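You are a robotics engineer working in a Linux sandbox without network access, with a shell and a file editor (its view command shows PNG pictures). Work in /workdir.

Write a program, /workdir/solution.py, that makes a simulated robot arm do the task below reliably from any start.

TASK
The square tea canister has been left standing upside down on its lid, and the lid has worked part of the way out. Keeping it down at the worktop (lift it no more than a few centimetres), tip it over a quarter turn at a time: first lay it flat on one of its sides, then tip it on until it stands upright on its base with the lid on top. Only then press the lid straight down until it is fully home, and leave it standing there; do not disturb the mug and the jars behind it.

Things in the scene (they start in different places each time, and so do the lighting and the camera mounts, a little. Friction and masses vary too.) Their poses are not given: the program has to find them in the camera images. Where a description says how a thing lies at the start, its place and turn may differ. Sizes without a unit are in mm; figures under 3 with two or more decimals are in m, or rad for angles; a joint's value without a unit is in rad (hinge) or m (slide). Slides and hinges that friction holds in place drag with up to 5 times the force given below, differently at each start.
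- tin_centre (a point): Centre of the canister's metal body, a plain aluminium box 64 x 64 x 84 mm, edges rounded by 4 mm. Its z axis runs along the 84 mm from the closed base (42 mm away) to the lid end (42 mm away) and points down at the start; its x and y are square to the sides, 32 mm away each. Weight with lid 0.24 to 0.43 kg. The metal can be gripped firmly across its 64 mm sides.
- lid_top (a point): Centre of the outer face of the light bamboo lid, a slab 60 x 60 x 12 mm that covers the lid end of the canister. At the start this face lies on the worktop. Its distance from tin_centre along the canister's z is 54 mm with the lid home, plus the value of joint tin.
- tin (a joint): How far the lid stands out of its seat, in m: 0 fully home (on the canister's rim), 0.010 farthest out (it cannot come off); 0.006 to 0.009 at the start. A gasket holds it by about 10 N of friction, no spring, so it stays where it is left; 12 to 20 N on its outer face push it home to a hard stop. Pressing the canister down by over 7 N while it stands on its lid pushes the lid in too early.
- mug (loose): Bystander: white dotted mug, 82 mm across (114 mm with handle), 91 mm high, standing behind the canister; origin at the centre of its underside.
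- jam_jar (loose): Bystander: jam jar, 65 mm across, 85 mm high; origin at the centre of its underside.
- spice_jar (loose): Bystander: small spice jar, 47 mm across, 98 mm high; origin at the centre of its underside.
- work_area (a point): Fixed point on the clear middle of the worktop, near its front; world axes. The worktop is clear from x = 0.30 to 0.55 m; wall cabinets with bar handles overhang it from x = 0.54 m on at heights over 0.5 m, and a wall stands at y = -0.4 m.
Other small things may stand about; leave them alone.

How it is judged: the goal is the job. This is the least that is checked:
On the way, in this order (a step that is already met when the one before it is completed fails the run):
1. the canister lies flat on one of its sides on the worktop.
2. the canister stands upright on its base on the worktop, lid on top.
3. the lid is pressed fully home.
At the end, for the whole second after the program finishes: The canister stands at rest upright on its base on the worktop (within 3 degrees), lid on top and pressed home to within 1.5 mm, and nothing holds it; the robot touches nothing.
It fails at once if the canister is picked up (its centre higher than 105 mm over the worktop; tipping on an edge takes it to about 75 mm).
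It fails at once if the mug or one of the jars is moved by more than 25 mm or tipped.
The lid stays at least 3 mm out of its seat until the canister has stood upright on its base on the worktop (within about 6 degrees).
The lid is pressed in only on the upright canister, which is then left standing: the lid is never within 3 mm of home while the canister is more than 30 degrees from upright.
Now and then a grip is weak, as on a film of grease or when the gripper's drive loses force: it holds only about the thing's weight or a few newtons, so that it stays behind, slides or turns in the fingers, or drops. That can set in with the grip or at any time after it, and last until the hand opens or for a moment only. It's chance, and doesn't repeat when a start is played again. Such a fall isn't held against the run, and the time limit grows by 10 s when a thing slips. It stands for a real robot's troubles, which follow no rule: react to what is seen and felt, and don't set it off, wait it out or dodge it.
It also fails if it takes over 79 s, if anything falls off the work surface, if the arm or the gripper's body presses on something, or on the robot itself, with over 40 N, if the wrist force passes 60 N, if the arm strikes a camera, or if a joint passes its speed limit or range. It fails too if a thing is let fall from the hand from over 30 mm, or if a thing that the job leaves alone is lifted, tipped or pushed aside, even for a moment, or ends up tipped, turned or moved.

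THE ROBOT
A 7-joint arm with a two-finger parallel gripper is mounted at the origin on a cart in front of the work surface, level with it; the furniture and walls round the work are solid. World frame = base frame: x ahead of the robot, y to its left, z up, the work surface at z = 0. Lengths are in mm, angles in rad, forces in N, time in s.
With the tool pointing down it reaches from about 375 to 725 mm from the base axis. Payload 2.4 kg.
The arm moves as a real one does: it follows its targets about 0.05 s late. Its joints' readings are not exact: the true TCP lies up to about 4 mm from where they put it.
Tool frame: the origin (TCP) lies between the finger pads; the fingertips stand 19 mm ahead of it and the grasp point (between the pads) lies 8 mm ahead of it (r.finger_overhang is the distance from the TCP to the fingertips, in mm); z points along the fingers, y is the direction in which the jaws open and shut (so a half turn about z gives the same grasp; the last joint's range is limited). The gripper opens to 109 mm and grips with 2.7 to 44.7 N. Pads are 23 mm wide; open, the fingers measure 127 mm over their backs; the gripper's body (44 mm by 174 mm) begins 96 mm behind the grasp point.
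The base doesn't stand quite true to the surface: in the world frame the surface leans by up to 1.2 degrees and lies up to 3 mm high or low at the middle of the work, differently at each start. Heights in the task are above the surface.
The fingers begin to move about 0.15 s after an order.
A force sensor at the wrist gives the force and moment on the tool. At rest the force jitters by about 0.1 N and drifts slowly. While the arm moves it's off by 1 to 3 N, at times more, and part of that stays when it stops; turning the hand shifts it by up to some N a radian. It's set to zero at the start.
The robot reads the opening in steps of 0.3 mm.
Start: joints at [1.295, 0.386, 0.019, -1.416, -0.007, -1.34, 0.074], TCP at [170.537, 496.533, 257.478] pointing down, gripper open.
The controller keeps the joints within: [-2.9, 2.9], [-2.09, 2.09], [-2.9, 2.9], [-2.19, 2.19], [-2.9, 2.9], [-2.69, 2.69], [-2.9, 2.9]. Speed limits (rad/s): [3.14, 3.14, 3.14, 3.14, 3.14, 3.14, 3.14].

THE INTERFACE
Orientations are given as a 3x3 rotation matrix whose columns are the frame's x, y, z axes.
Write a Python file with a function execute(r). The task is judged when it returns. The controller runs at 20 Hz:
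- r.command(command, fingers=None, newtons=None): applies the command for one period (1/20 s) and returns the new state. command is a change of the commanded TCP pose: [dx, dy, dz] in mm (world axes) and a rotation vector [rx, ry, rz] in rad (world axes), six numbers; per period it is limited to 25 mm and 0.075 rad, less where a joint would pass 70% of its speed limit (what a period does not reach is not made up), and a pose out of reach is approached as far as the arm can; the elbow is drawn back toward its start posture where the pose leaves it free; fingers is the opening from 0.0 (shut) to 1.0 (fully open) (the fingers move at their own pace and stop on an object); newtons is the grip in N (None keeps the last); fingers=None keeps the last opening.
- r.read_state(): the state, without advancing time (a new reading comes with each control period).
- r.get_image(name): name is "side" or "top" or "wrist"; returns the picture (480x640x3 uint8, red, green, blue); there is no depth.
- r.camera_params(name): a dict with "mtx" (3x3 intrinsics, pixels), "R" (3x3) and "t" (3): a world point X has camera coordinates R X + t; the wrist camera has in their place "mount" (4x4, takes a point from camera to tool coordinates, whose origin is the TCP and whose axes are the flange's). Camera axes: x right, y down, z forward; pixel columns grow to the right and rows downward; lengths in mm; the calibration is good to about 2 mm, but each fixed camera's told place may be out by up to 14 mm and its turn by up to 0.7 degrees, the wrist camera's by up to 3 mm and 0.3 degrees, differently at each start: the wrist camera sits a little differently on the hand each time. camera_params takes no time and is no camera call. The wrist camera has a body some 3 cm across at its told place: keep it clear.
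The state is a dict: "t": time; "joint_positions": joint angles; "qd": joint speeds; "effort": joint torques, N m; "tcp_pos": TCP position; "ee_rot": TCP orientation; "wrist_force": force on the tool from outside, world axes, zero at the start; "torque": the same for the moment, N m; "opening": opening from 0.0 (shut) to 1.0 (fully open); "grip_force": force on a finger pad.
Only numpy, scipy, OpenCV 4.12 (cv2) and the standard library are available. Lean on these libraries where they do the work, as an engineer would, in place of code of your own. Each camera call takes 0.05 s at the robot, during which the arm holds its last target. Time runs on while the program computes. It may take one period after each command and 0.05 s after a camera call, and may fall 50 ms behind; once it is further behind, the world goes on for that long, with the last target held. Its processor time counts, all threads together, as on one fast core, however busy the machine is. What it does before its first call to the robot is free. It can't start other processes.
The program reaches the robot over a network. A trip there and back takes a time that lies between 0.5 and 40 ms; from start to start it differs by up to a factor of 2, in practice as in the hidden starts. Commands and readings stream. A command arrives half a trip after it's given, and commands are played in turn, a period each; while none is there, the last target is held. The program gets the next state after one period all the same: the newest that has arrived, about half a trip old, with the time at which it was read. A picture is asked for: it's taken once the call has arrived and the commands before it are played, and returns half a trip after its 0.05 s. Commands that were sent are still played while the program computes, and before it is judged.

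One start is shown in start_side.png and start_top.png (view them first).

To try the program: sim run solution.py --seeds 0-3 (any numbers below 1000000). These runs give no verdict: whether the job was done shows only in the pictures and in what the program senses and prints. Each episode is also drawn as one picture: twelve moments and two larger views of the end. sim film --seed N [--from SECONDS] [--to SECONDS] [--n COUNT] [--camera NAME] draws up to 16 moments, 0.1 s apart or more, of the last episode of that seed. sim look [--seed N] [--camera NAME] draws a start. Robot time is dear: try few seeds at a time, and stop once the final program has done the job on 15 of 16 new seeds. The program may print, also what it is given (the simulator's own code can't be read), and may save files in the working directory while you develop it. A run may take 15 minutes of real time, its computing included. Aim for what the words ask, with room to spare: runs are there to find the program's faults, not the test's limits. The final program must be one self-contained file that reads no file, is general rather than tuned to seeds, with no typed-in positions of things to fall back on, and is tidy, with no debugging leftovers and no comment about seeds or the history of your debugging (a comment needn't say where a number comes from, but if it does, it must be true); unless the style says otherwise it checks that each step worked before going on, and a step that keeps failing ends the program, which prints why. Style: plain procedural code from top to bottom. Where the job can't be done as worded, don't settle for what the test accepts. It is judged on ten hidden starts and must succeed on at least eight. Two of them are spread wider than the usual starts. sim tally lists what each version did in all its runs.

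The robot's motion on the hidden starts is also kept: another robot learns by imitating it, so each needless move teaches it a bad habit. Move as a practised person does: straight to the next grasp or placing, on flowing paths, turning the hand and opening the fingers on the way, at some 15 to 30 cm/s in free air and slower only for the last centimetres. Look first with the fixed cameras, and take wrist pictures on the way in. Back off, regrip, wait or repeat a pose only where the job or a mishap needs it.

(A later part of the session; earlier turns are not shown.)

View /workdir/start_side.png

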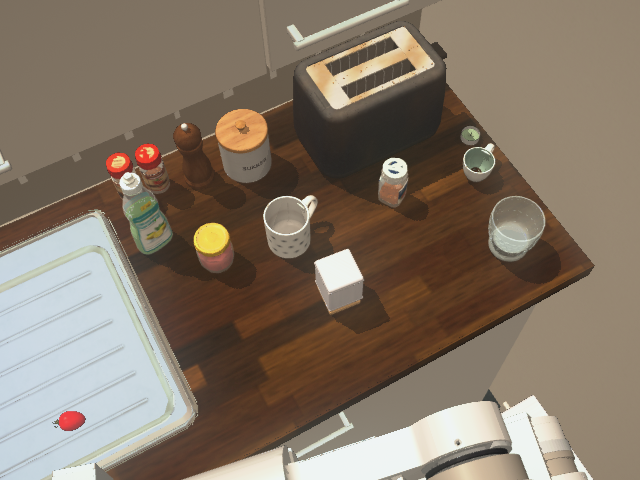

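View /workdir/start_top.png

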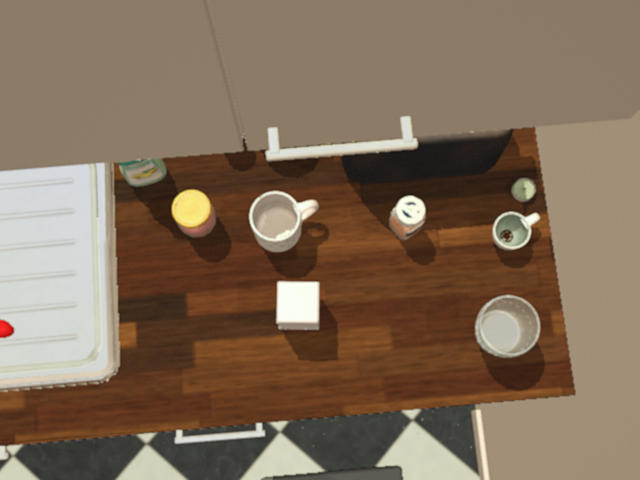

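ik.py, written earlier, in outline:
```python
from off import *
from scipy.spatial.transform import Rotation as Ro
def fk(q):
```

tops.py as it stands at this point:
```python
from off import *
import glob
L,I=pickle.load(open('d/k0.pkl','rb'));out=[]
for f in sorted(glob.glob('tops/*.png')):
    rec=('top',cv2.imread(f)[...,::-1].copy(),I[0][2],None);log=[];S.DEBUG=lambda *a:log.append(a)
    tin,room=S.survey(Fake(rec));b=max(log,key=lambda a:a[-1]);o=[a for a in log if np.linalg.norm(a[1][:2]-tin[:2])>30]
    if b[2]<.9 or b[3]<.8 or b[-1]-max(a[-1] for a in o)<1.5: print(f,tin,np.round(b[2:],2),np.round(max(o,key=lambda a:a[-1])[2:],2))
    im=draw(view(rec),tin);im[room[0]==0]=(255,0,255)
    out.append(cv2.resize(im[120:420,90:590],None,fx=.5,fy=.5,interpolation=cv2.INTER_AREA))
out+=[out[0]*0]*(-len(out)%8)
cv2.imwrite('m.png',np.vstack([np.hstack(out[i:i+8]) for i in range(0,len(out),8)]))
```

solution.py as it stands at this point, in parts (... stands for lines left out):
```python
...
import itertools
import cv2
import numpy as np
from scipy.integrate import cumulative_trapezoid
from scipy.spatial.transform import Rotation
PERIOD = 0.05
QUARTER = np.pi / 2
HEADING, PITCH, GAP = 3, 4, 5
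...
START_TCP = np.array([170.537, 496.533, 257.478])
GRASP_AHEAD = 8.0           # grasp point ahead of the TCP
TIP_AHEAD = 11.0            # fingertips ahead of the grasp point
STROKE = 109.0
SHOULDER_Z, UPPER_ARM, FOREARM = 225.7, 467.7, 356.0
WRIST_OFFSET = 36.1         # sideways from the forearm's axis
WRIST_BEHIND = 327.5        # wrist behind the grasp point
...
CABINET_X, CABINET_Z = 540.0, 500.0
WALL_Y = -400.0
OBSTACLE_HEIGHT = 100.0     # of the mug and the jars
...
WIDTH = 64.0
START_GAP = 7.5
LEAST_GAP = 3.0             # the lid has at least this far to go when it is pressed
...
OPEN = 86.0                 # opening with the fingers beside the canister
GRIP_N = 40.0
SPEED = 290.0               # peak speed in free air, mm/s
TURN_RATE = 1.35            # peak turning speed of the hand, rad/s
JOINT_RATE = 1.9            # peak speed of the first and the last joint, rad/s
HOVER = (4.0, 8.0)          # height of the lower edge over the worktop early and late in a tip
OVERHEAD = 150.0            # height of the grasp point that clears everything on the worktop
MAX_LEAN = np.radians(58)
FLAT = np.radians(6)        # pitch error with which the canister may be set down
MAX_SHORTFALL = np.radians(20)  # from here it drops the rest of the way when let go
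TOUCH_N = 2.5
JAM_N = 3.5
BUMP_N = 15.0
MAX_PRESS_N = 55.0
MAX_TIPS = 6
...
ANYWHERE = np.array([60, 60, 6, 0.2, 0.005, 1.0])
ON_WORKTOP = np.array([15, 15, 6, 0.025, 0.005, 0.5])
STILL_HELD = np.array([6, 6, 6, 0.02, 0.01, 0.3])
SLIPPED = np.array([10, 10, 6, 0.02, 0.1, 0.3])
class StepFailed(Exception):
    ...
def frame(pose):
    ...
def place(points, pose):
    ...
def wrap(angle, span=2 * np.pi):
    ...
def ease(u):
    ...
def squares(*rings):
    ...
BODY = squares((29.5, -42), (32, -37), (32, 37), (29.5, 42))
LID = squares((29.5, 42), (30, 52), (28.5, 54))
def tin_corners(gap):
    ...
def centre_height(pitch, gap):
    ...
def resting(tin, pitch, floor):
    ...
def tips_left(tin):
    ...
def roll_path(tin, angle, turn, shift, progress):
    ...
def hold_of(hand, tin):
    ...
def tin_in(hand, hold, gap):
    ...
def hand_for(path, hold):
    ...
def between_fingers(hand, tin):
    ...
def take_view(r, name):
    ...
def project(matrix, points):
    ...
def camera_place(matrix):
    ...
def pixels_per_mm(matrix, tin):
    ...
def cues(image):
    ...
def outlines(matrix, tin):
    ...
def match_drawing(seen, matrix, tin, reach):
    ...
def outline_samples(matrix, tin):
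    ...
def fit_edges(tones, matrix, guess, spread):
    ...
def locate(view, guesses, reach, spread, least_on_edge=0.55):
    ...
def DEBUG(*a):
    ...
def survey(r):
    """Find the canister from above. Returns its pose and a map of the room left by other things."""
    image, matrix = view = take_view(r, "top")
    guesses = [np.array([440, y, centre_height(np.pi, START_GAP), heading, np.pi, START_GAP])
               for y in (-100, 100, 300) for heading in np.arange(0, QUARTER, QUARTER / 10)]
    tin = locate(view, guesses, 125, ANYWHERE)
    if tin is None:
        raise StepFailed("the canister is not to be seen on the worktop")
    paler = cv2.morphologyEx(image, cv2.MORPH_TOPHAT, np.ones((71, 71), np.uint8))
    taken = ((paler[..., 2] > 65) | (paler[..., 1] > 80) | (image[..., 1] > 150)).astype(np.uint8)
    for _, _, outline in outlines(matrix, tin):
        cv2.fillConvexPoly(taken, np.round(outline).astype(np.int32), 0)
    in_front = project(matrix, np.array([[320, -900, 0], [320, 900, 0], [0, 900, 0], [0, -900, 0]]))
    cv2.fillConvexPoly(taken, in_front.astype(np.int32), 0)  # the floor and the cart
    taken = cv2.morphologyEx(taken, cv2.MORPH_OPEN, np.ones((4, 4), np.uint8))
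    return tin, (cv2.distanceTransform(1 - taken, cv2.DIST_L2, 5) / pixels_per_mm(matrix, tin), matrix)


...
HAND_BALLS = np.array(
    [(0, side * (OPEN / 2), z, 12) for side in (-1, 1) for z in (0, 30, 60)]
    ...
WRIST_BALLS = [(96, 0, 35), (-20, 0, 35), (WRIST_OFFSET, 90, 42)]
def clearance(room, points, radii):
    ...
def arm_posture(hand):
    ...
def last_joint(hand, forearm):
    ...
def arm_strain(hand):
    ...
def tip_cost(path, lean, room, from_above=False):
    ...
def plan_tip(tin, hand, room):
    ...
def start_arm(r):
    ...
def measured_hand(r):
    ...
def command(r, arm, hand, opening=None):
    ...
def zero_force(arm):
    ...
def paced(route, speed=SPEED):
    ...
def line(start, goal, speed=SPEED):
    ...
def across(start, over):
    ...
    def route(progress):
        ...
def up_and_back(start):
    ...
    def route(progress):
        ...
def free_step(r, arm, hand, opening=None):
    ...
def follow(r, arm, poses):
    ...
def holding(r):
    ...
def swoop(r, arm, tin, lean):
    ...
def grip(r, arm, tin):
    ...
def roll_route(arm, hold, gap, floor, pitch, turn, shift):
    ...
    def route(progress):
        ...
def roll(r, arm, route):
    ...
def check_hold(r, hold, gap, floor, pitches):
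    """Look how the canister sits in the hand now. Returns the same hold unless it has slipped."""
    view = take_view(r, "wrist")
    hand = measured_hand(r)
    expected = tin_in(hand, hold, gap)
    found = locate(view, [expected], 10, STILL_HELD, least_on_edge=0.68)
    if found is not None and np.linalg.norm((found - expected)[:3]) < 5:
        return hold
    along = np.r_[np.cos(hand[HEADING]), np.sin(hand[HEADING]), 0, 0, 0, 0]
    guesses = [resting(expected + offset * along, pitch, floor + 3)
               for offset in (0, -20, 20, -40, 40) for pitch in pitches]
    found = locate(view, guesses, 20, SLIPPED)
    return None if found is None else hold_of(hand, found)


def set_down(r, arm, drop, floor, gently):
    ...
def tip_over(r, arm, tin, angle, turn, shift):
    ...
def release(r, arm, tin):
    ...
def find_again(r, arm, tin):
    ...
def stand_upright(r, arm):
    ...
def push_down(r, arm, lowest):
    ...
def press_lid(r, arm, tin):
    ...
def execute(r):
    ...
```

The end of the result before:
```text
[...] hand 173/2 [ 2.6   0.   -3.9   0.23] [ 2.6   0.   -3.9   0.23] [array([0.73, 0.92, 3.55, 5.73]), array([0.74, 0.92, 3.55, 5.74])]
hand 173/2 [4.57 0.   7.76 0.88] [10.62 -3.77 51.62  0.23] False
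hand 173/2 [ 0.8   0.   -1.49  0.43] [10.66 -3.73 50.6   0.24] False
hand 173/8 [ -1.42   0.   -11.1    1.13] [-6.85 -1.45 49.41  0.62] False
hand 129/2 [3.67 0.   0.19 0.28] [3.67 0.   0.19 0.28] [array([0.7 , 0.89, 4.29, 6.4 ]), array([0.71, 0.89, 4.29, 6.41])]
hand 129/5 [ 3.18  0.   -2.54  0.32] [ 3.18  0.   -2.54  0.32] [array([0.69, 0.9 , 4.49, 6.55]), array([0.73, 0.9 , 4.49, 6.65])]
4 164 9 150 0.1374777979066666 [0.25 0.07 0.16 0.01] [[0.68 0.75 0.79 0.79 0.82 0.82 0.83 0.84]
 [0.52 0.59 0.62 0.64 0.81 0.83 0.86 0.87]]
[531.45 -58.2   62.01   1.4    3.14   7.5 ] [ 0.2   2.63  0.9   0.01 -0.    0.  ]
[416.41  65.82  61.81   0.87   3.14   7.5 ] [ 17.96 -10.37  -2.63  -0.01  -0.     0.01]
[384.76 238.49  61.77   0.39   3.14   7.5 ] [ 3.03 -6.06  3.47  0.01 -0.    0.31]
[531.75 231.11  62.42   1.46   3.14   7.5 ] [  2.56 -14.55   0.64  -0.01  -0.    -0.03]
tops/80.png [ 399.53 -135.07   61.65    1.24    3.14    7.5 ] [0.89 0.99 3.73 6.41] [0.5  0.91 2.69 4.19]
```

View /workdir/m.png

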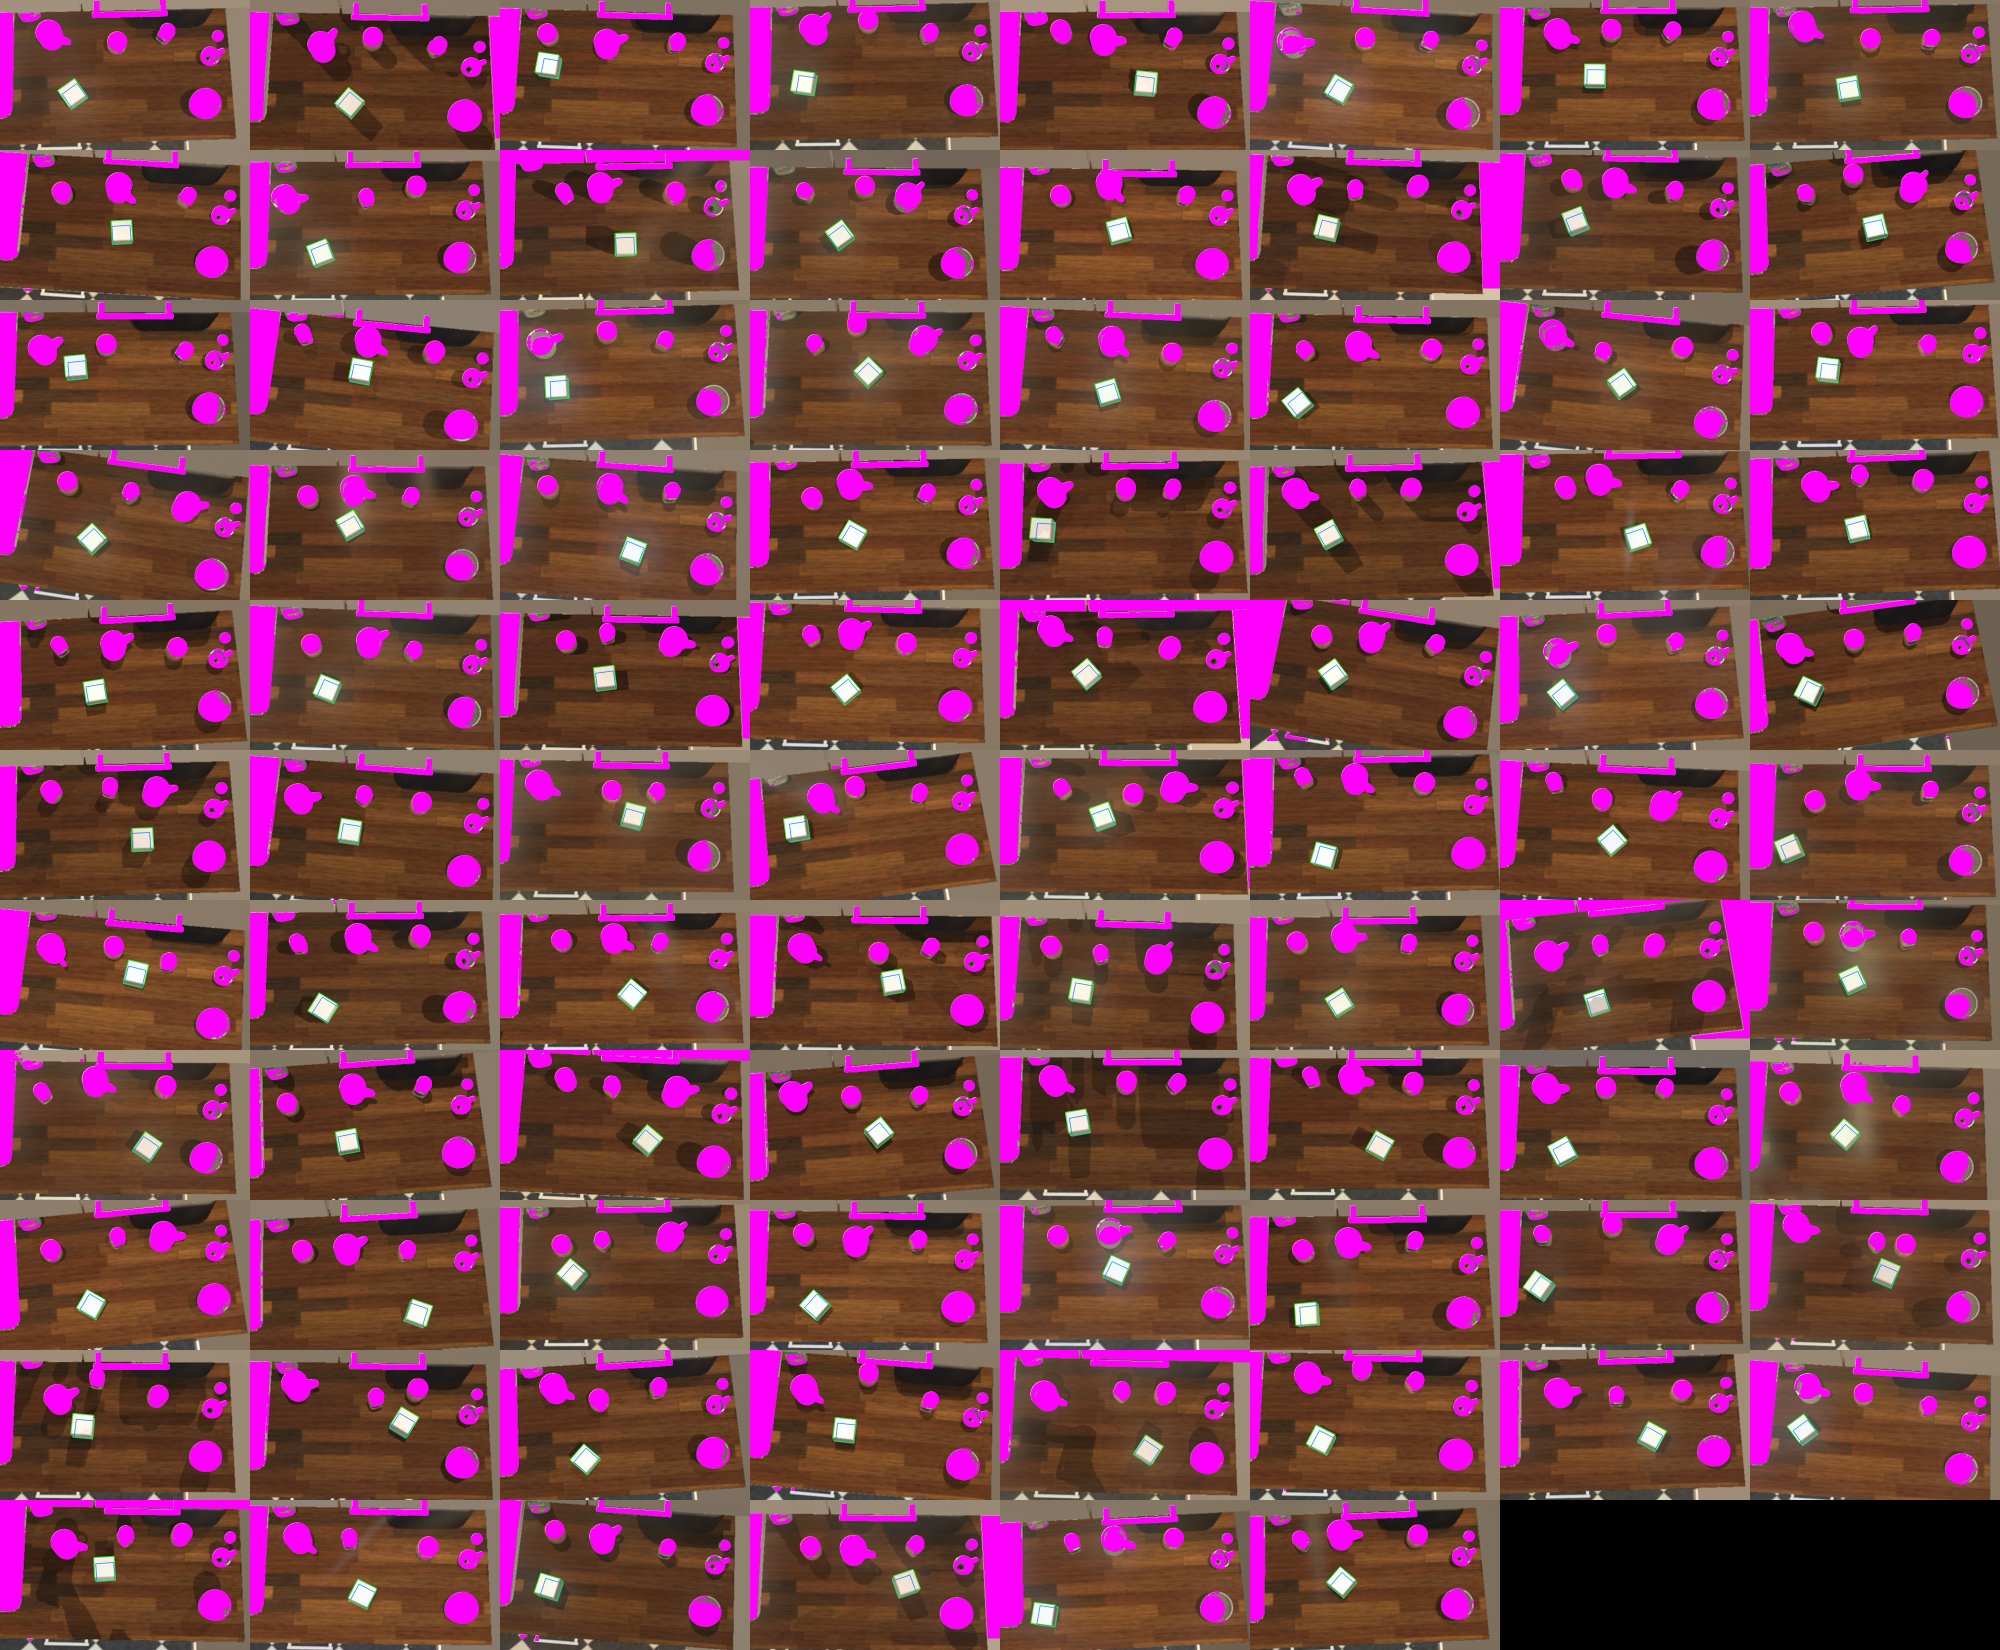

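```bash
cd /workdir; python3 - <<'E'
s=open('/workdir/solution.py').read()
def rep(a,b):
    global s
    assert s.count(a)==1,a
    s=s.replace(a,b)
rep("        cv2.fillConvexPoly(taken, np.round(outline).astype(np.int32), 0)\n","        cv2.fillConvexPoly(taken, np.round(outline).astype(np.int32), 0)\n        cv2.polylines(taken, [np.round(outline).astype(np.int32)], True, 0, 4)\n")
rep("np.ones((4, 4), np.uint8)","np.ones((3, 3), np.uint8)")
rep("    return None if found is None else hold_of(hand, found)","    if found is None or np.linalg.norm((found - expected)[:3]) > 45:\n        return None\n    return hold_of(hand, found)")
open('/workdir/solution.py','w').write(s)
E
cat > sweep.py <<'E'
from ik import *
import sys,glob
from multiprocessing import Pool
L,I=pickle.load(open('d/k0.pkl','rb'))
def one(arg):
    n,f,wide=arg;rng=np.random.default_rng(n)
    tin,room=S.survey(Fake(('top',cv2.imread(f)[...,::-1].copy(),I[0][2],None)))
    while wide:
        tin=np.r_[rng.uniform(360,560),rng.uniform(-130,300),62,rng.uniform(0,1.57),np.pi,7.5]
        if S.clearance(room,S.place(np.array([(x,y,-40) for x in(-32,0,32) for y in(-32,0,32)]),tin),0)>22:break
    start=tin.copy();hand=np.array([170.5,496.5,249.5,1.24,0]);H=[];pl=[];T=[]
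    for j in range(2):
        tin,lean,a,tu,sh=S.plan_tip(tin,hand,room);g=np.r_[tin[:4],lean]
        if j==0: o=np.r_[tin[:2],S.OVERHEAD,g[3:]];H+=[S.across(hand,o),S.line(o,g,150)]
        else: H.append(S.line(hand,g))
        hold=S.hold_of(g,tin);h=S.paced(S.roll_route({'hand':g},hold,7.5,tin[2]-S.centre_height(tin[4],7.5),tin[4]+a,tu,sh));T+=[S.tin_in(x,hold,7.5) for x in h]
        H+=[np.tile(g,(8,1)),h,np.tile(h[-1],(15,1))];hand=h[-1]-[0,0,8,0,0];tin=S.tin_in(hand,hold,7.5);pl.append((np.degrees([g[3],lean,tu]).round(),sh))
    H.append(S.line(hand,np.r_[tin[:2],143,hand[3],0]))
    H=np.vstack(H);q,O=track(H,.014)
    c=min(S.clearance(room,S.place(S.HAND_BALLS[:,:3],H),S.HAND_BALLS[:,3]).min(),S.clearance(room,S.place(S.tin_corners(7.5),np.array(T)),0).min())
    hg=(O[:,4]-O[:,5]) if 0 else None
    W=O[:,5];hinge=np.array([-fk(x)[2][3:,5] for x in q]);fo=W+36.06*hinge-O[:,3];fo/=np.linalg.norm(fo,axis=1)[:,None];cab=1e9;wall=1e9
    for a,b,r in S.WRIST_BALLS+[(36,180,42)]:
        B=W+a*hinge-b*fo;cab=min(cab,(np.hypot(np.maximum(540-B[:,0],0),np.maximum(500-B[:,2],0))-r).min());wall=min(wall,B[:,1].min()-r+400)
    m=[c,abs(q[:,3]).max(),abs(q[:,3]).min(),abs(q[:,6]).max(),abs(np.diff(q,axis=0)).max()*20,cab,wall,W[:,0].max(),len(H)/20]
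    if c<9 or m[1]>2.15 or m[2]<.6 or m[3]>2.8 or m[4]>2.2 or m[5]<8 or m[6]<50 or m[7]>640: print(f,wide,start[:4],np.array(m),pl,flush=True)
    return m
if __name__=='__main__':
  for wide in (0,1):
    with Pool(4) as p:R=p.map(one,[(n,f,wide) for n,f in enumerate(sorted(glob.glob('tops/*.png')))])
    print('clear q4max q4min q7 qd cabinet wall wx T');print(np.percentile(R,[0,5,50,95,100],axis=0),flush=True)
E
OMP_NUM_THREADS=1 python3 sweep.py
```

```text
tops/35.png 0 [529.42  18.44  61.87   0.77] [ 32.24   2.26   1.42   2.42   1.94  45.46 164.14 516.43  16.5 ] [(array([ 44., -45.,  55.]), array([-90., -60.])), (array([ 99., -45.,   0.]), array([0., 0.]))]
tops/12.png 0 [555.34 240.29  62.     1.4 ] [  4.75   2.05   0.9    2.48   1.62  39.25 149.83 588.1   14.95] [(array([80., 35.,  0.]), array([-90., -60.])), (array([80., 45.,  0.]), array([0., 0.]))]
tops/14.png 0 [493.82 -67.22  61.93   1.42] [ 31.02   2.17   1.42   2.45   1.96  35.    61.02 501.72  15.85] [(array([ 81., -45.,  18.]), array([-30.,   0.])), (array([ 99., -45.,   0.]), array([0., 0.]))]
tops/20.png 0 [458.95  -3.42  61.77   0.04] [ 39.05   2.17   1.42   2.51   1.94  37.88 120.12 522.29  16.2 ] [(array([ 92., -45.,  18.]), array([0., 0.])), (array([110., -45.,   0.]), array([0., 0.]))]
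tops/33.png 0 [533.21  41.9   62.09   1.37] [-12.     1.99   1.29   2.37   1.54  42.77  93.51 587.7   14.25] [(array([78., 55., 18.]), array([-90.,  90.])), (array([96., 45.,  0.]), array([0., 0.]))]
tops/42.png 0 [437.89 -26.24  61.97   1.18] [ 36.21   2.27   1.42   2.58   1.99  68.37 121.39 498.37  16.4 ] [(array([ 67., -45.,  35.]), array([0., 0.])), (array([102., -45.,   0.]), array([0., 0.]))]
tops/56.png 0 [473.95 -55.54  61.97   0.03] [ 28.23   2.16   1.42   2.49   1.95  37.02  68.01 481.72  15.95] [(array([ 92., -45.,   0.]), array([0., 0.])), (array([ 92., -45.,   0.]), array([0., 0.]))]
tops/63.png 0 [449.66 266.45  61.47   0.41] [ -1.38   1.97   1.32   2.34   1.59  37.74 224.95 546.97  13.4 ] [(array([114.,  35.,   0.]), array([-60., -30.])), (array([114.,  45.,   0.]), array([0., 0.]))]
tops/64.png 0 [523.98 -36.66  62.2    1.31] [ 14.53   2.16   1.42   2.49   1.95  30.53  97.16 524.52  16.6 ] [(array([ 75., -45.,   0.]), array([-90., -30.])), (array([ 75., -55.,   0.]), array([0., 0.]))]
tops/77.png 0 [455.32 -16.56  61.61   1.03] [ 23.85   2.28   1.42   2.56   1.97  29.64 140.55 528.05  17.05] [(array([ 59., -45.,  18.]), array([-30., -30.])), (array([ 77., -45.,   0.]), array([0., 0.]))]
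tops/72.png 0 [450.44 -71.15  61.83   0.95] [ 42.78   2.3    1.42   2.56   2.06  59.49  88.92 543.49  17.25] [(array([ 54., -45.,  55.]), array([0., 0.])), (array([109., -45.,   0.]), array([0., 0.]))]
tops/66.png 0 [459.67 -23.43  61.49   0.85] [ 23.87   2.24   1.42   2.3    1.99  31.18 152.88 517.46  15.05] [(array([ 49., -35.,  35.]), array([-30., -30.])), (array([ 84., -45.,   0.]), array([0., 0.]))]
tops/83.png 0 [536.64  24.74  61.75   1.12] [ 27.15   2.18   1.42   2.35   1.92  34.77 175.78 590.67  15.95] [(array([ 64., -45.,  55.]), array([-60.,   0.])), (array([119., -45.,   0.]), array([0., 0.]))]
tops/79.png 0 [491.78  91.26  62.04   0.84] [ 25.49   2.2    1.42   2.22   1.89  61.75 289.95 600.26  15.  ] [(array([ 48., -35.,  75.]), array([-30., -30.])), (array([123., -45.,   0.]), array([0., 0.]))]
tops/74.png 0 [471.56 -73.02  62.06   0.85] [ 55.88   2.3    1.42   2.52   2.05  55.39  96.01 520.91  17.05] [(array([ 49., -45.,  55.]), array([-30.,   0.])), (array([104., -45.,   0.]), array([0., 0.]))]
tops/85.png 0 [489.46 267.64  62.3    0.95] [  0.42   2.01   0.84   2.34   1.58  33.33 246.17 598.14  14.85] [(array([55., 35., 55.]), array([-60.,   0.])), (array([110.,  45.,   0.]), array([0., 0.]))]
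tops/75.png 0 [496.64 -14.41  62.01   0.67] [ 21.29   2.23   1.42   2.29   1.98  56.43 203.81 554.34  15.7 ] [(array([ 38., -35.,  75.]), array([-60.,   0.])), (array([113., -45.,   0.]), array([0., 0.]))]
tops/86.png 0 [525.87 -39.    62.05   1.15] [ 20.38   2.19   1.42   2.38   1.95  37.47 109.68 505.05  15.8 ] [(array([ 66., -45.,  18.]), array([-90., -30.])), (array([ 84., -45.,   0.]), array([0., 0.]))]
tops/80.png 0 [ 399.53 -135.07   61.65    1.24] [ 44.44   2.24   1.42   2.52   2.05  87.92  46.76 432.99  16.55] [(array([ 71., -35.,  18.]), array([0., 0.])), (array([ 89., -45.,   0.]), array([0., 0.]))]
tops/92.png 0 [483.39 -86.44  61.81   1.04] [ 13.09   2.19   1.42   2.33   2.    34.11  98.83 523.96  15.05] [(array([ 59., -35.,  18.]), array([-60., -30.])), (array([ 77., -45.,   0.]), array([0., 0.]))]
tops/99.png 0 [498.43 102.51  61.92   0.85] [ 30.11   2.18   1.42   2.27   1.89  63.23 276.46 577.8   15.45] [(array([ 49., -35.,  75.]), array([-60., -60.])), (array([124., -45.,   0.]), array([0., 0.]))]
tops/90.png 0 [440.03 -73.61  62.03   0.95] [ 25.07   2.31   1.42   2.59   2.08  36.26  84.57 488.46  16.5 ] [(array([ 55., -45.,  35.]), array([0., 0.])), (array([ 90., -45.,   0.]), array([0., 0.]))]
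clear q4max q4min q7 qd cabinet wall wx T
[[-12.     1.9    0.84   2.22   1.46   9.39  46.76 432.99  13.1 ]
 [ 10.21   1.92   1.17   2.3    1.51  16.4   73.23 481.3   13.31]
 [ 28.14   2.06   1.39   2.42   1.64  38.29 118.02 527.38  15.05]
 [ 45.11   2.27   1.42   2.56   2.    62.86 244.73 599.93  16.74]
 [ 55.88   2.31   1.42   2.59   2.08  87.92 289.95 627.68  17.25]]
tops/22.png 1 [395.86  20.45  62.     0.36] [ 40.92   2.21   1.42   2.67   1.92  76.06 122.95 505.79  17.35] [(array([111., -55.,   0.]), array([60.,  0.])), (array([111., -45.,   0.]), array([0., 0.]))]
tops/35.png 1 [444.08 268.12  62.     0.43] [  8.72   1.94   1.33   2.32   1.58  41.33 259.56 548.42  13.15] [(array([115.,  35.,   0.]), array([-60.,   0.])), (array([115.,  45.,   0.]), array([0., 0.]))]
tops/23.png 1 [412.29 -96.8   62.     1.49] [ 34.83   2.19   1.42   2.54   2.    45.91  71.68 445.7   16.45] [(array([ 85., -35.,   0.]), array([0., 0.])), (array([ 85., -45.,   0.]), array([0., 0.]))]
tops/12.png 1 [412.32  -1.65  62.     1.28] [ 48.08   2.28   1.42   2.63   1.96  83.44 137.17 486.26  16.9 ] [(array([ 73., -45.,  35.]), array([0., 0.])), (array([108., -45.,   0.]), array([0., 0.]))]
tops/36.png 1 [416.02  68.29  62.     0.19] [ 23.66   2.17   1.42   2.57   1.93  41.62 194.11 460.    16.7 ] [(array([101., -45.,   0.]), array([  0., -30.])), (array([101., -45.,   0.]), array([0., 0.]))]
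tops/30.png 1 [526.2   25.21  62.     1.1 ] [ 27.23   2.19   1.42   2.38   1.94  31.05 148.69 512.96  15.7 ] [(array([ 63., -45.,  18.]), array([-90., -90.])), (array([ 81., -45.,   0.]), array([0., 0.]))]
tops/13.png 1 [377.13 -28.17  62.     1.26] [ 24.8    2.31   1.42   2.71   2.01  80.68 113.55 425.4   17.35] [(array([ 72., -45.,  18.]), array([ 30., -30.])), (array([ 90., -45.,   0.]), array([0., 0.]))]
tops/38.png 1 [433.27 -44.3   62.     0.14] [ 55.14   2.18   1.42   2.58   1.95  42.91  80.74 465.37  16.95] [(array([ 98., -45.,   0.]), array([0., 0.])), (array([ 98., -45.,   0.]), array([0., 0.]))]
tops/46.png 1 [407.16  54.52  62.     0.14] [ 36.8    2.19   1.42   2.6    1.93  47.27 179.38 440.59  16.95] [(array([ 98., -45.,   0.]), array([  0., -30.])), (array([ 98., -45.,   0.]), array([0., 0.]))]
tops/52.png 1 [396.13  41.24  62.     1.4 ] [ 25.87   2.27   1.42   2.65   1.94  91.97 171.56 432.26  17.15] [(array([ 80., -45.,  18.]), array([0., 0.])), (array([ 98., -45.,   0.]), array([0., 0.]))]
tops/41.png 1 [ 392.14 -129.87   62.      0.34] [ 26.33   2.15   1.42   2.7    1.99  23.86  44.99 527.69  17.  ] [(array([109., -35., -35.]), array([60., 30.])), (array([ 74., -45.,   0.]), array([0., 0.]))]
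tops/47.png 1 [ 540.63 -100.9    62.      1.06] [ 33.65   2.19   1.42   2.34   1.98  38.48  58.16 514.5   15.9 ] [(array([ 61., -45.,  35.]), array([-90.,   0.])), (array([ 96., -45.,   0.]), array([0., 0.]))]
tops/59.png 1 [ 490.46 -111.18   62.      0.03] [ 39.55   2.1    1.41   2.41   1.99   7.12  53.84 496.37  16.1 ] [(array([ 92., -35.,   0.]), array([-60.,   0.])), (array([ 92., -45.,   0.]), array([0., 0.]))]
tops/42.png 1 [458.32 -29.21  62.     0.11] [ 42.5    2.16   1.42   2.52   1.95  39.4   94.77 482.86  16.45] [(array([ 96., -45.,   0.]), array([0., 0.])), (array([ 96., -55.,   0.]), array([0., 0.]))]
tops/54.png 1 [457.15 -22.61  62.     1.13] [ 28.21   2.26   1.42   2.54   1.99  63.74 129.52 481.11  16.45] [(array([ 65., -45.,  35.]), array([-30., -30.])), (array([100., -45.,   0.]), array([0., 0.]))]
tops/60.png 1 [384.51 -19.01  62.     0.64] [ 45.32   2.16   1.27   2.72   1.94  32.57 144.12 598.18  18.5 ] [(array([127., -45., -55.]), array([ 60., -30.])), (array([ 72., -45., -18.]), array([0., 0.]))]
tops/44.png 1 [ 366.44 -108.41   62.      0.52] [ 26.39   2.18   1.3    2.79   1.96  23.1   78.79 579.27  18.25] [(array([120., -35., -55.]), array([90., 60.])), (array([ 65., -45.,   0.]), array([0., 0.]))]
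tops/51.png 1 [427.59  67.15  62.     1.47] [ 20.85   2.22   1.42   2.56   1.92  59.86 193.56 472.62  16.25] [(array([ 84., -45.,  18.]), array([0., 0.])), (array([102., -45.,   0.]), array([0., 0.]))]
tops/76.png 1 [ 424.86 -118.33   62.      0.09] [ 45.14   2.15   1.42   2.56   1.97  20.39  48.26 498.65  16.65] [(array([ 95., -35., -18.]), array([0., 0.])), (array([ 77., -45.,   0.]), array([0., 0.]))]
tops/82.png 1 [442.87 -75.42  62.     0.81] [ 23.92   2.26   1.42   2.32   2.08  48.31 132.28 516.34  15.55] [(array([ 46., -35.,  55.]), array([0., 0.])), (array([101., -45.,   0.]), array([0., 0.]))]
tops/72.png 1 [ 505.23 -122.73   62.      1.54] [ 28.72   2.1    1.38   2.36   1.98   5.4   42.62 499.41  15.65] [(array([ 88., -35.,   0.]), array([-60.,   0.])), (array([ 88., -45.,   0.]), array([0., 0.]))]
tops/93.png 1 [367.15 -92.39  62.     0.2 ] [ 44.89   2.19   1.42   2.69   1.94  45.6   76.96 487.56  16.55] [(array([101., -35., -18.]), array([90.,  0.])), (array([ 83., -45.,   0.]), array([0., 0.]))]
tops/94.png 1 [ 507.3  -122.08   62.      0.06] [ 29.3    2.09   1.33   2.38   1.98   6.52  42.64 518.1   15.5 ] [(array([ 93., -35.,   0.]), array([-30.,   0.])), (array([ 93., -45.,   0.]), array([0., 0.]))]
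tops/9.png 1 [402.66 -64.15  62.     1.04] [ 31.69   2.32   1.42   2.67   2.09  50.9   84.62 501.03  17.75] [(array([ 60., -45.,  18.]), array([0., 0.])), (array([ 78., -45.,   0.]), array([0., 0.]))]
tops/95.png 1 [446.82 -39.    62.     1.43] [ 36.09   2.21   1.42   2.55   1.96  52.64  89.46 486.91  16.3 ] [(array([ 82., -45.,  18.]), array([0., 0.])), (array([100., -45.,   0.]), array([0., 0.]))]
tops/90.png 1 [504.18 -96.41  62.     0.48] [ 31.26   2.25   1.42   2.34   2.1   53.86 104.47 521.05  16.15] [(array([ 28., -35.,  75.]), array([-90.,   0.])), (array([103., -45.,   0.]), array([0., 0.]))]
tops/97.png 1 [ 423.28 -110.82   62.      0.99] [ 29.4    2.25   1.42   2.41   2.08  78.9   93.14 452.3   16.1 ] [(array([ 57., -35.,  35.]), array([-30.,   0.])), (array([ 92., -45.,   0.]), array([0., 0.]))]
clear q4max q4min q7 qd cabinet wall wx T
[[  8.72   1.89   1.03   2.29   1.5    5.4   42.62 425.4   12.95]
 [ 14.23   1.94   1.18   2.34   1.56  16.36  54.92 447.35  13.35]
 [ 28.73   2.09   1.39   2.45   1.67  42.83 117.72 518.56  15.4 ]
 [ 45.84   2.26   1.42   2.7    2.01  80.15 231.88 593.15  17.35]
 [ 58.11   2.32   1.42   2.79   2.1   94.12 259.56 621.52  18.5 ]]
```

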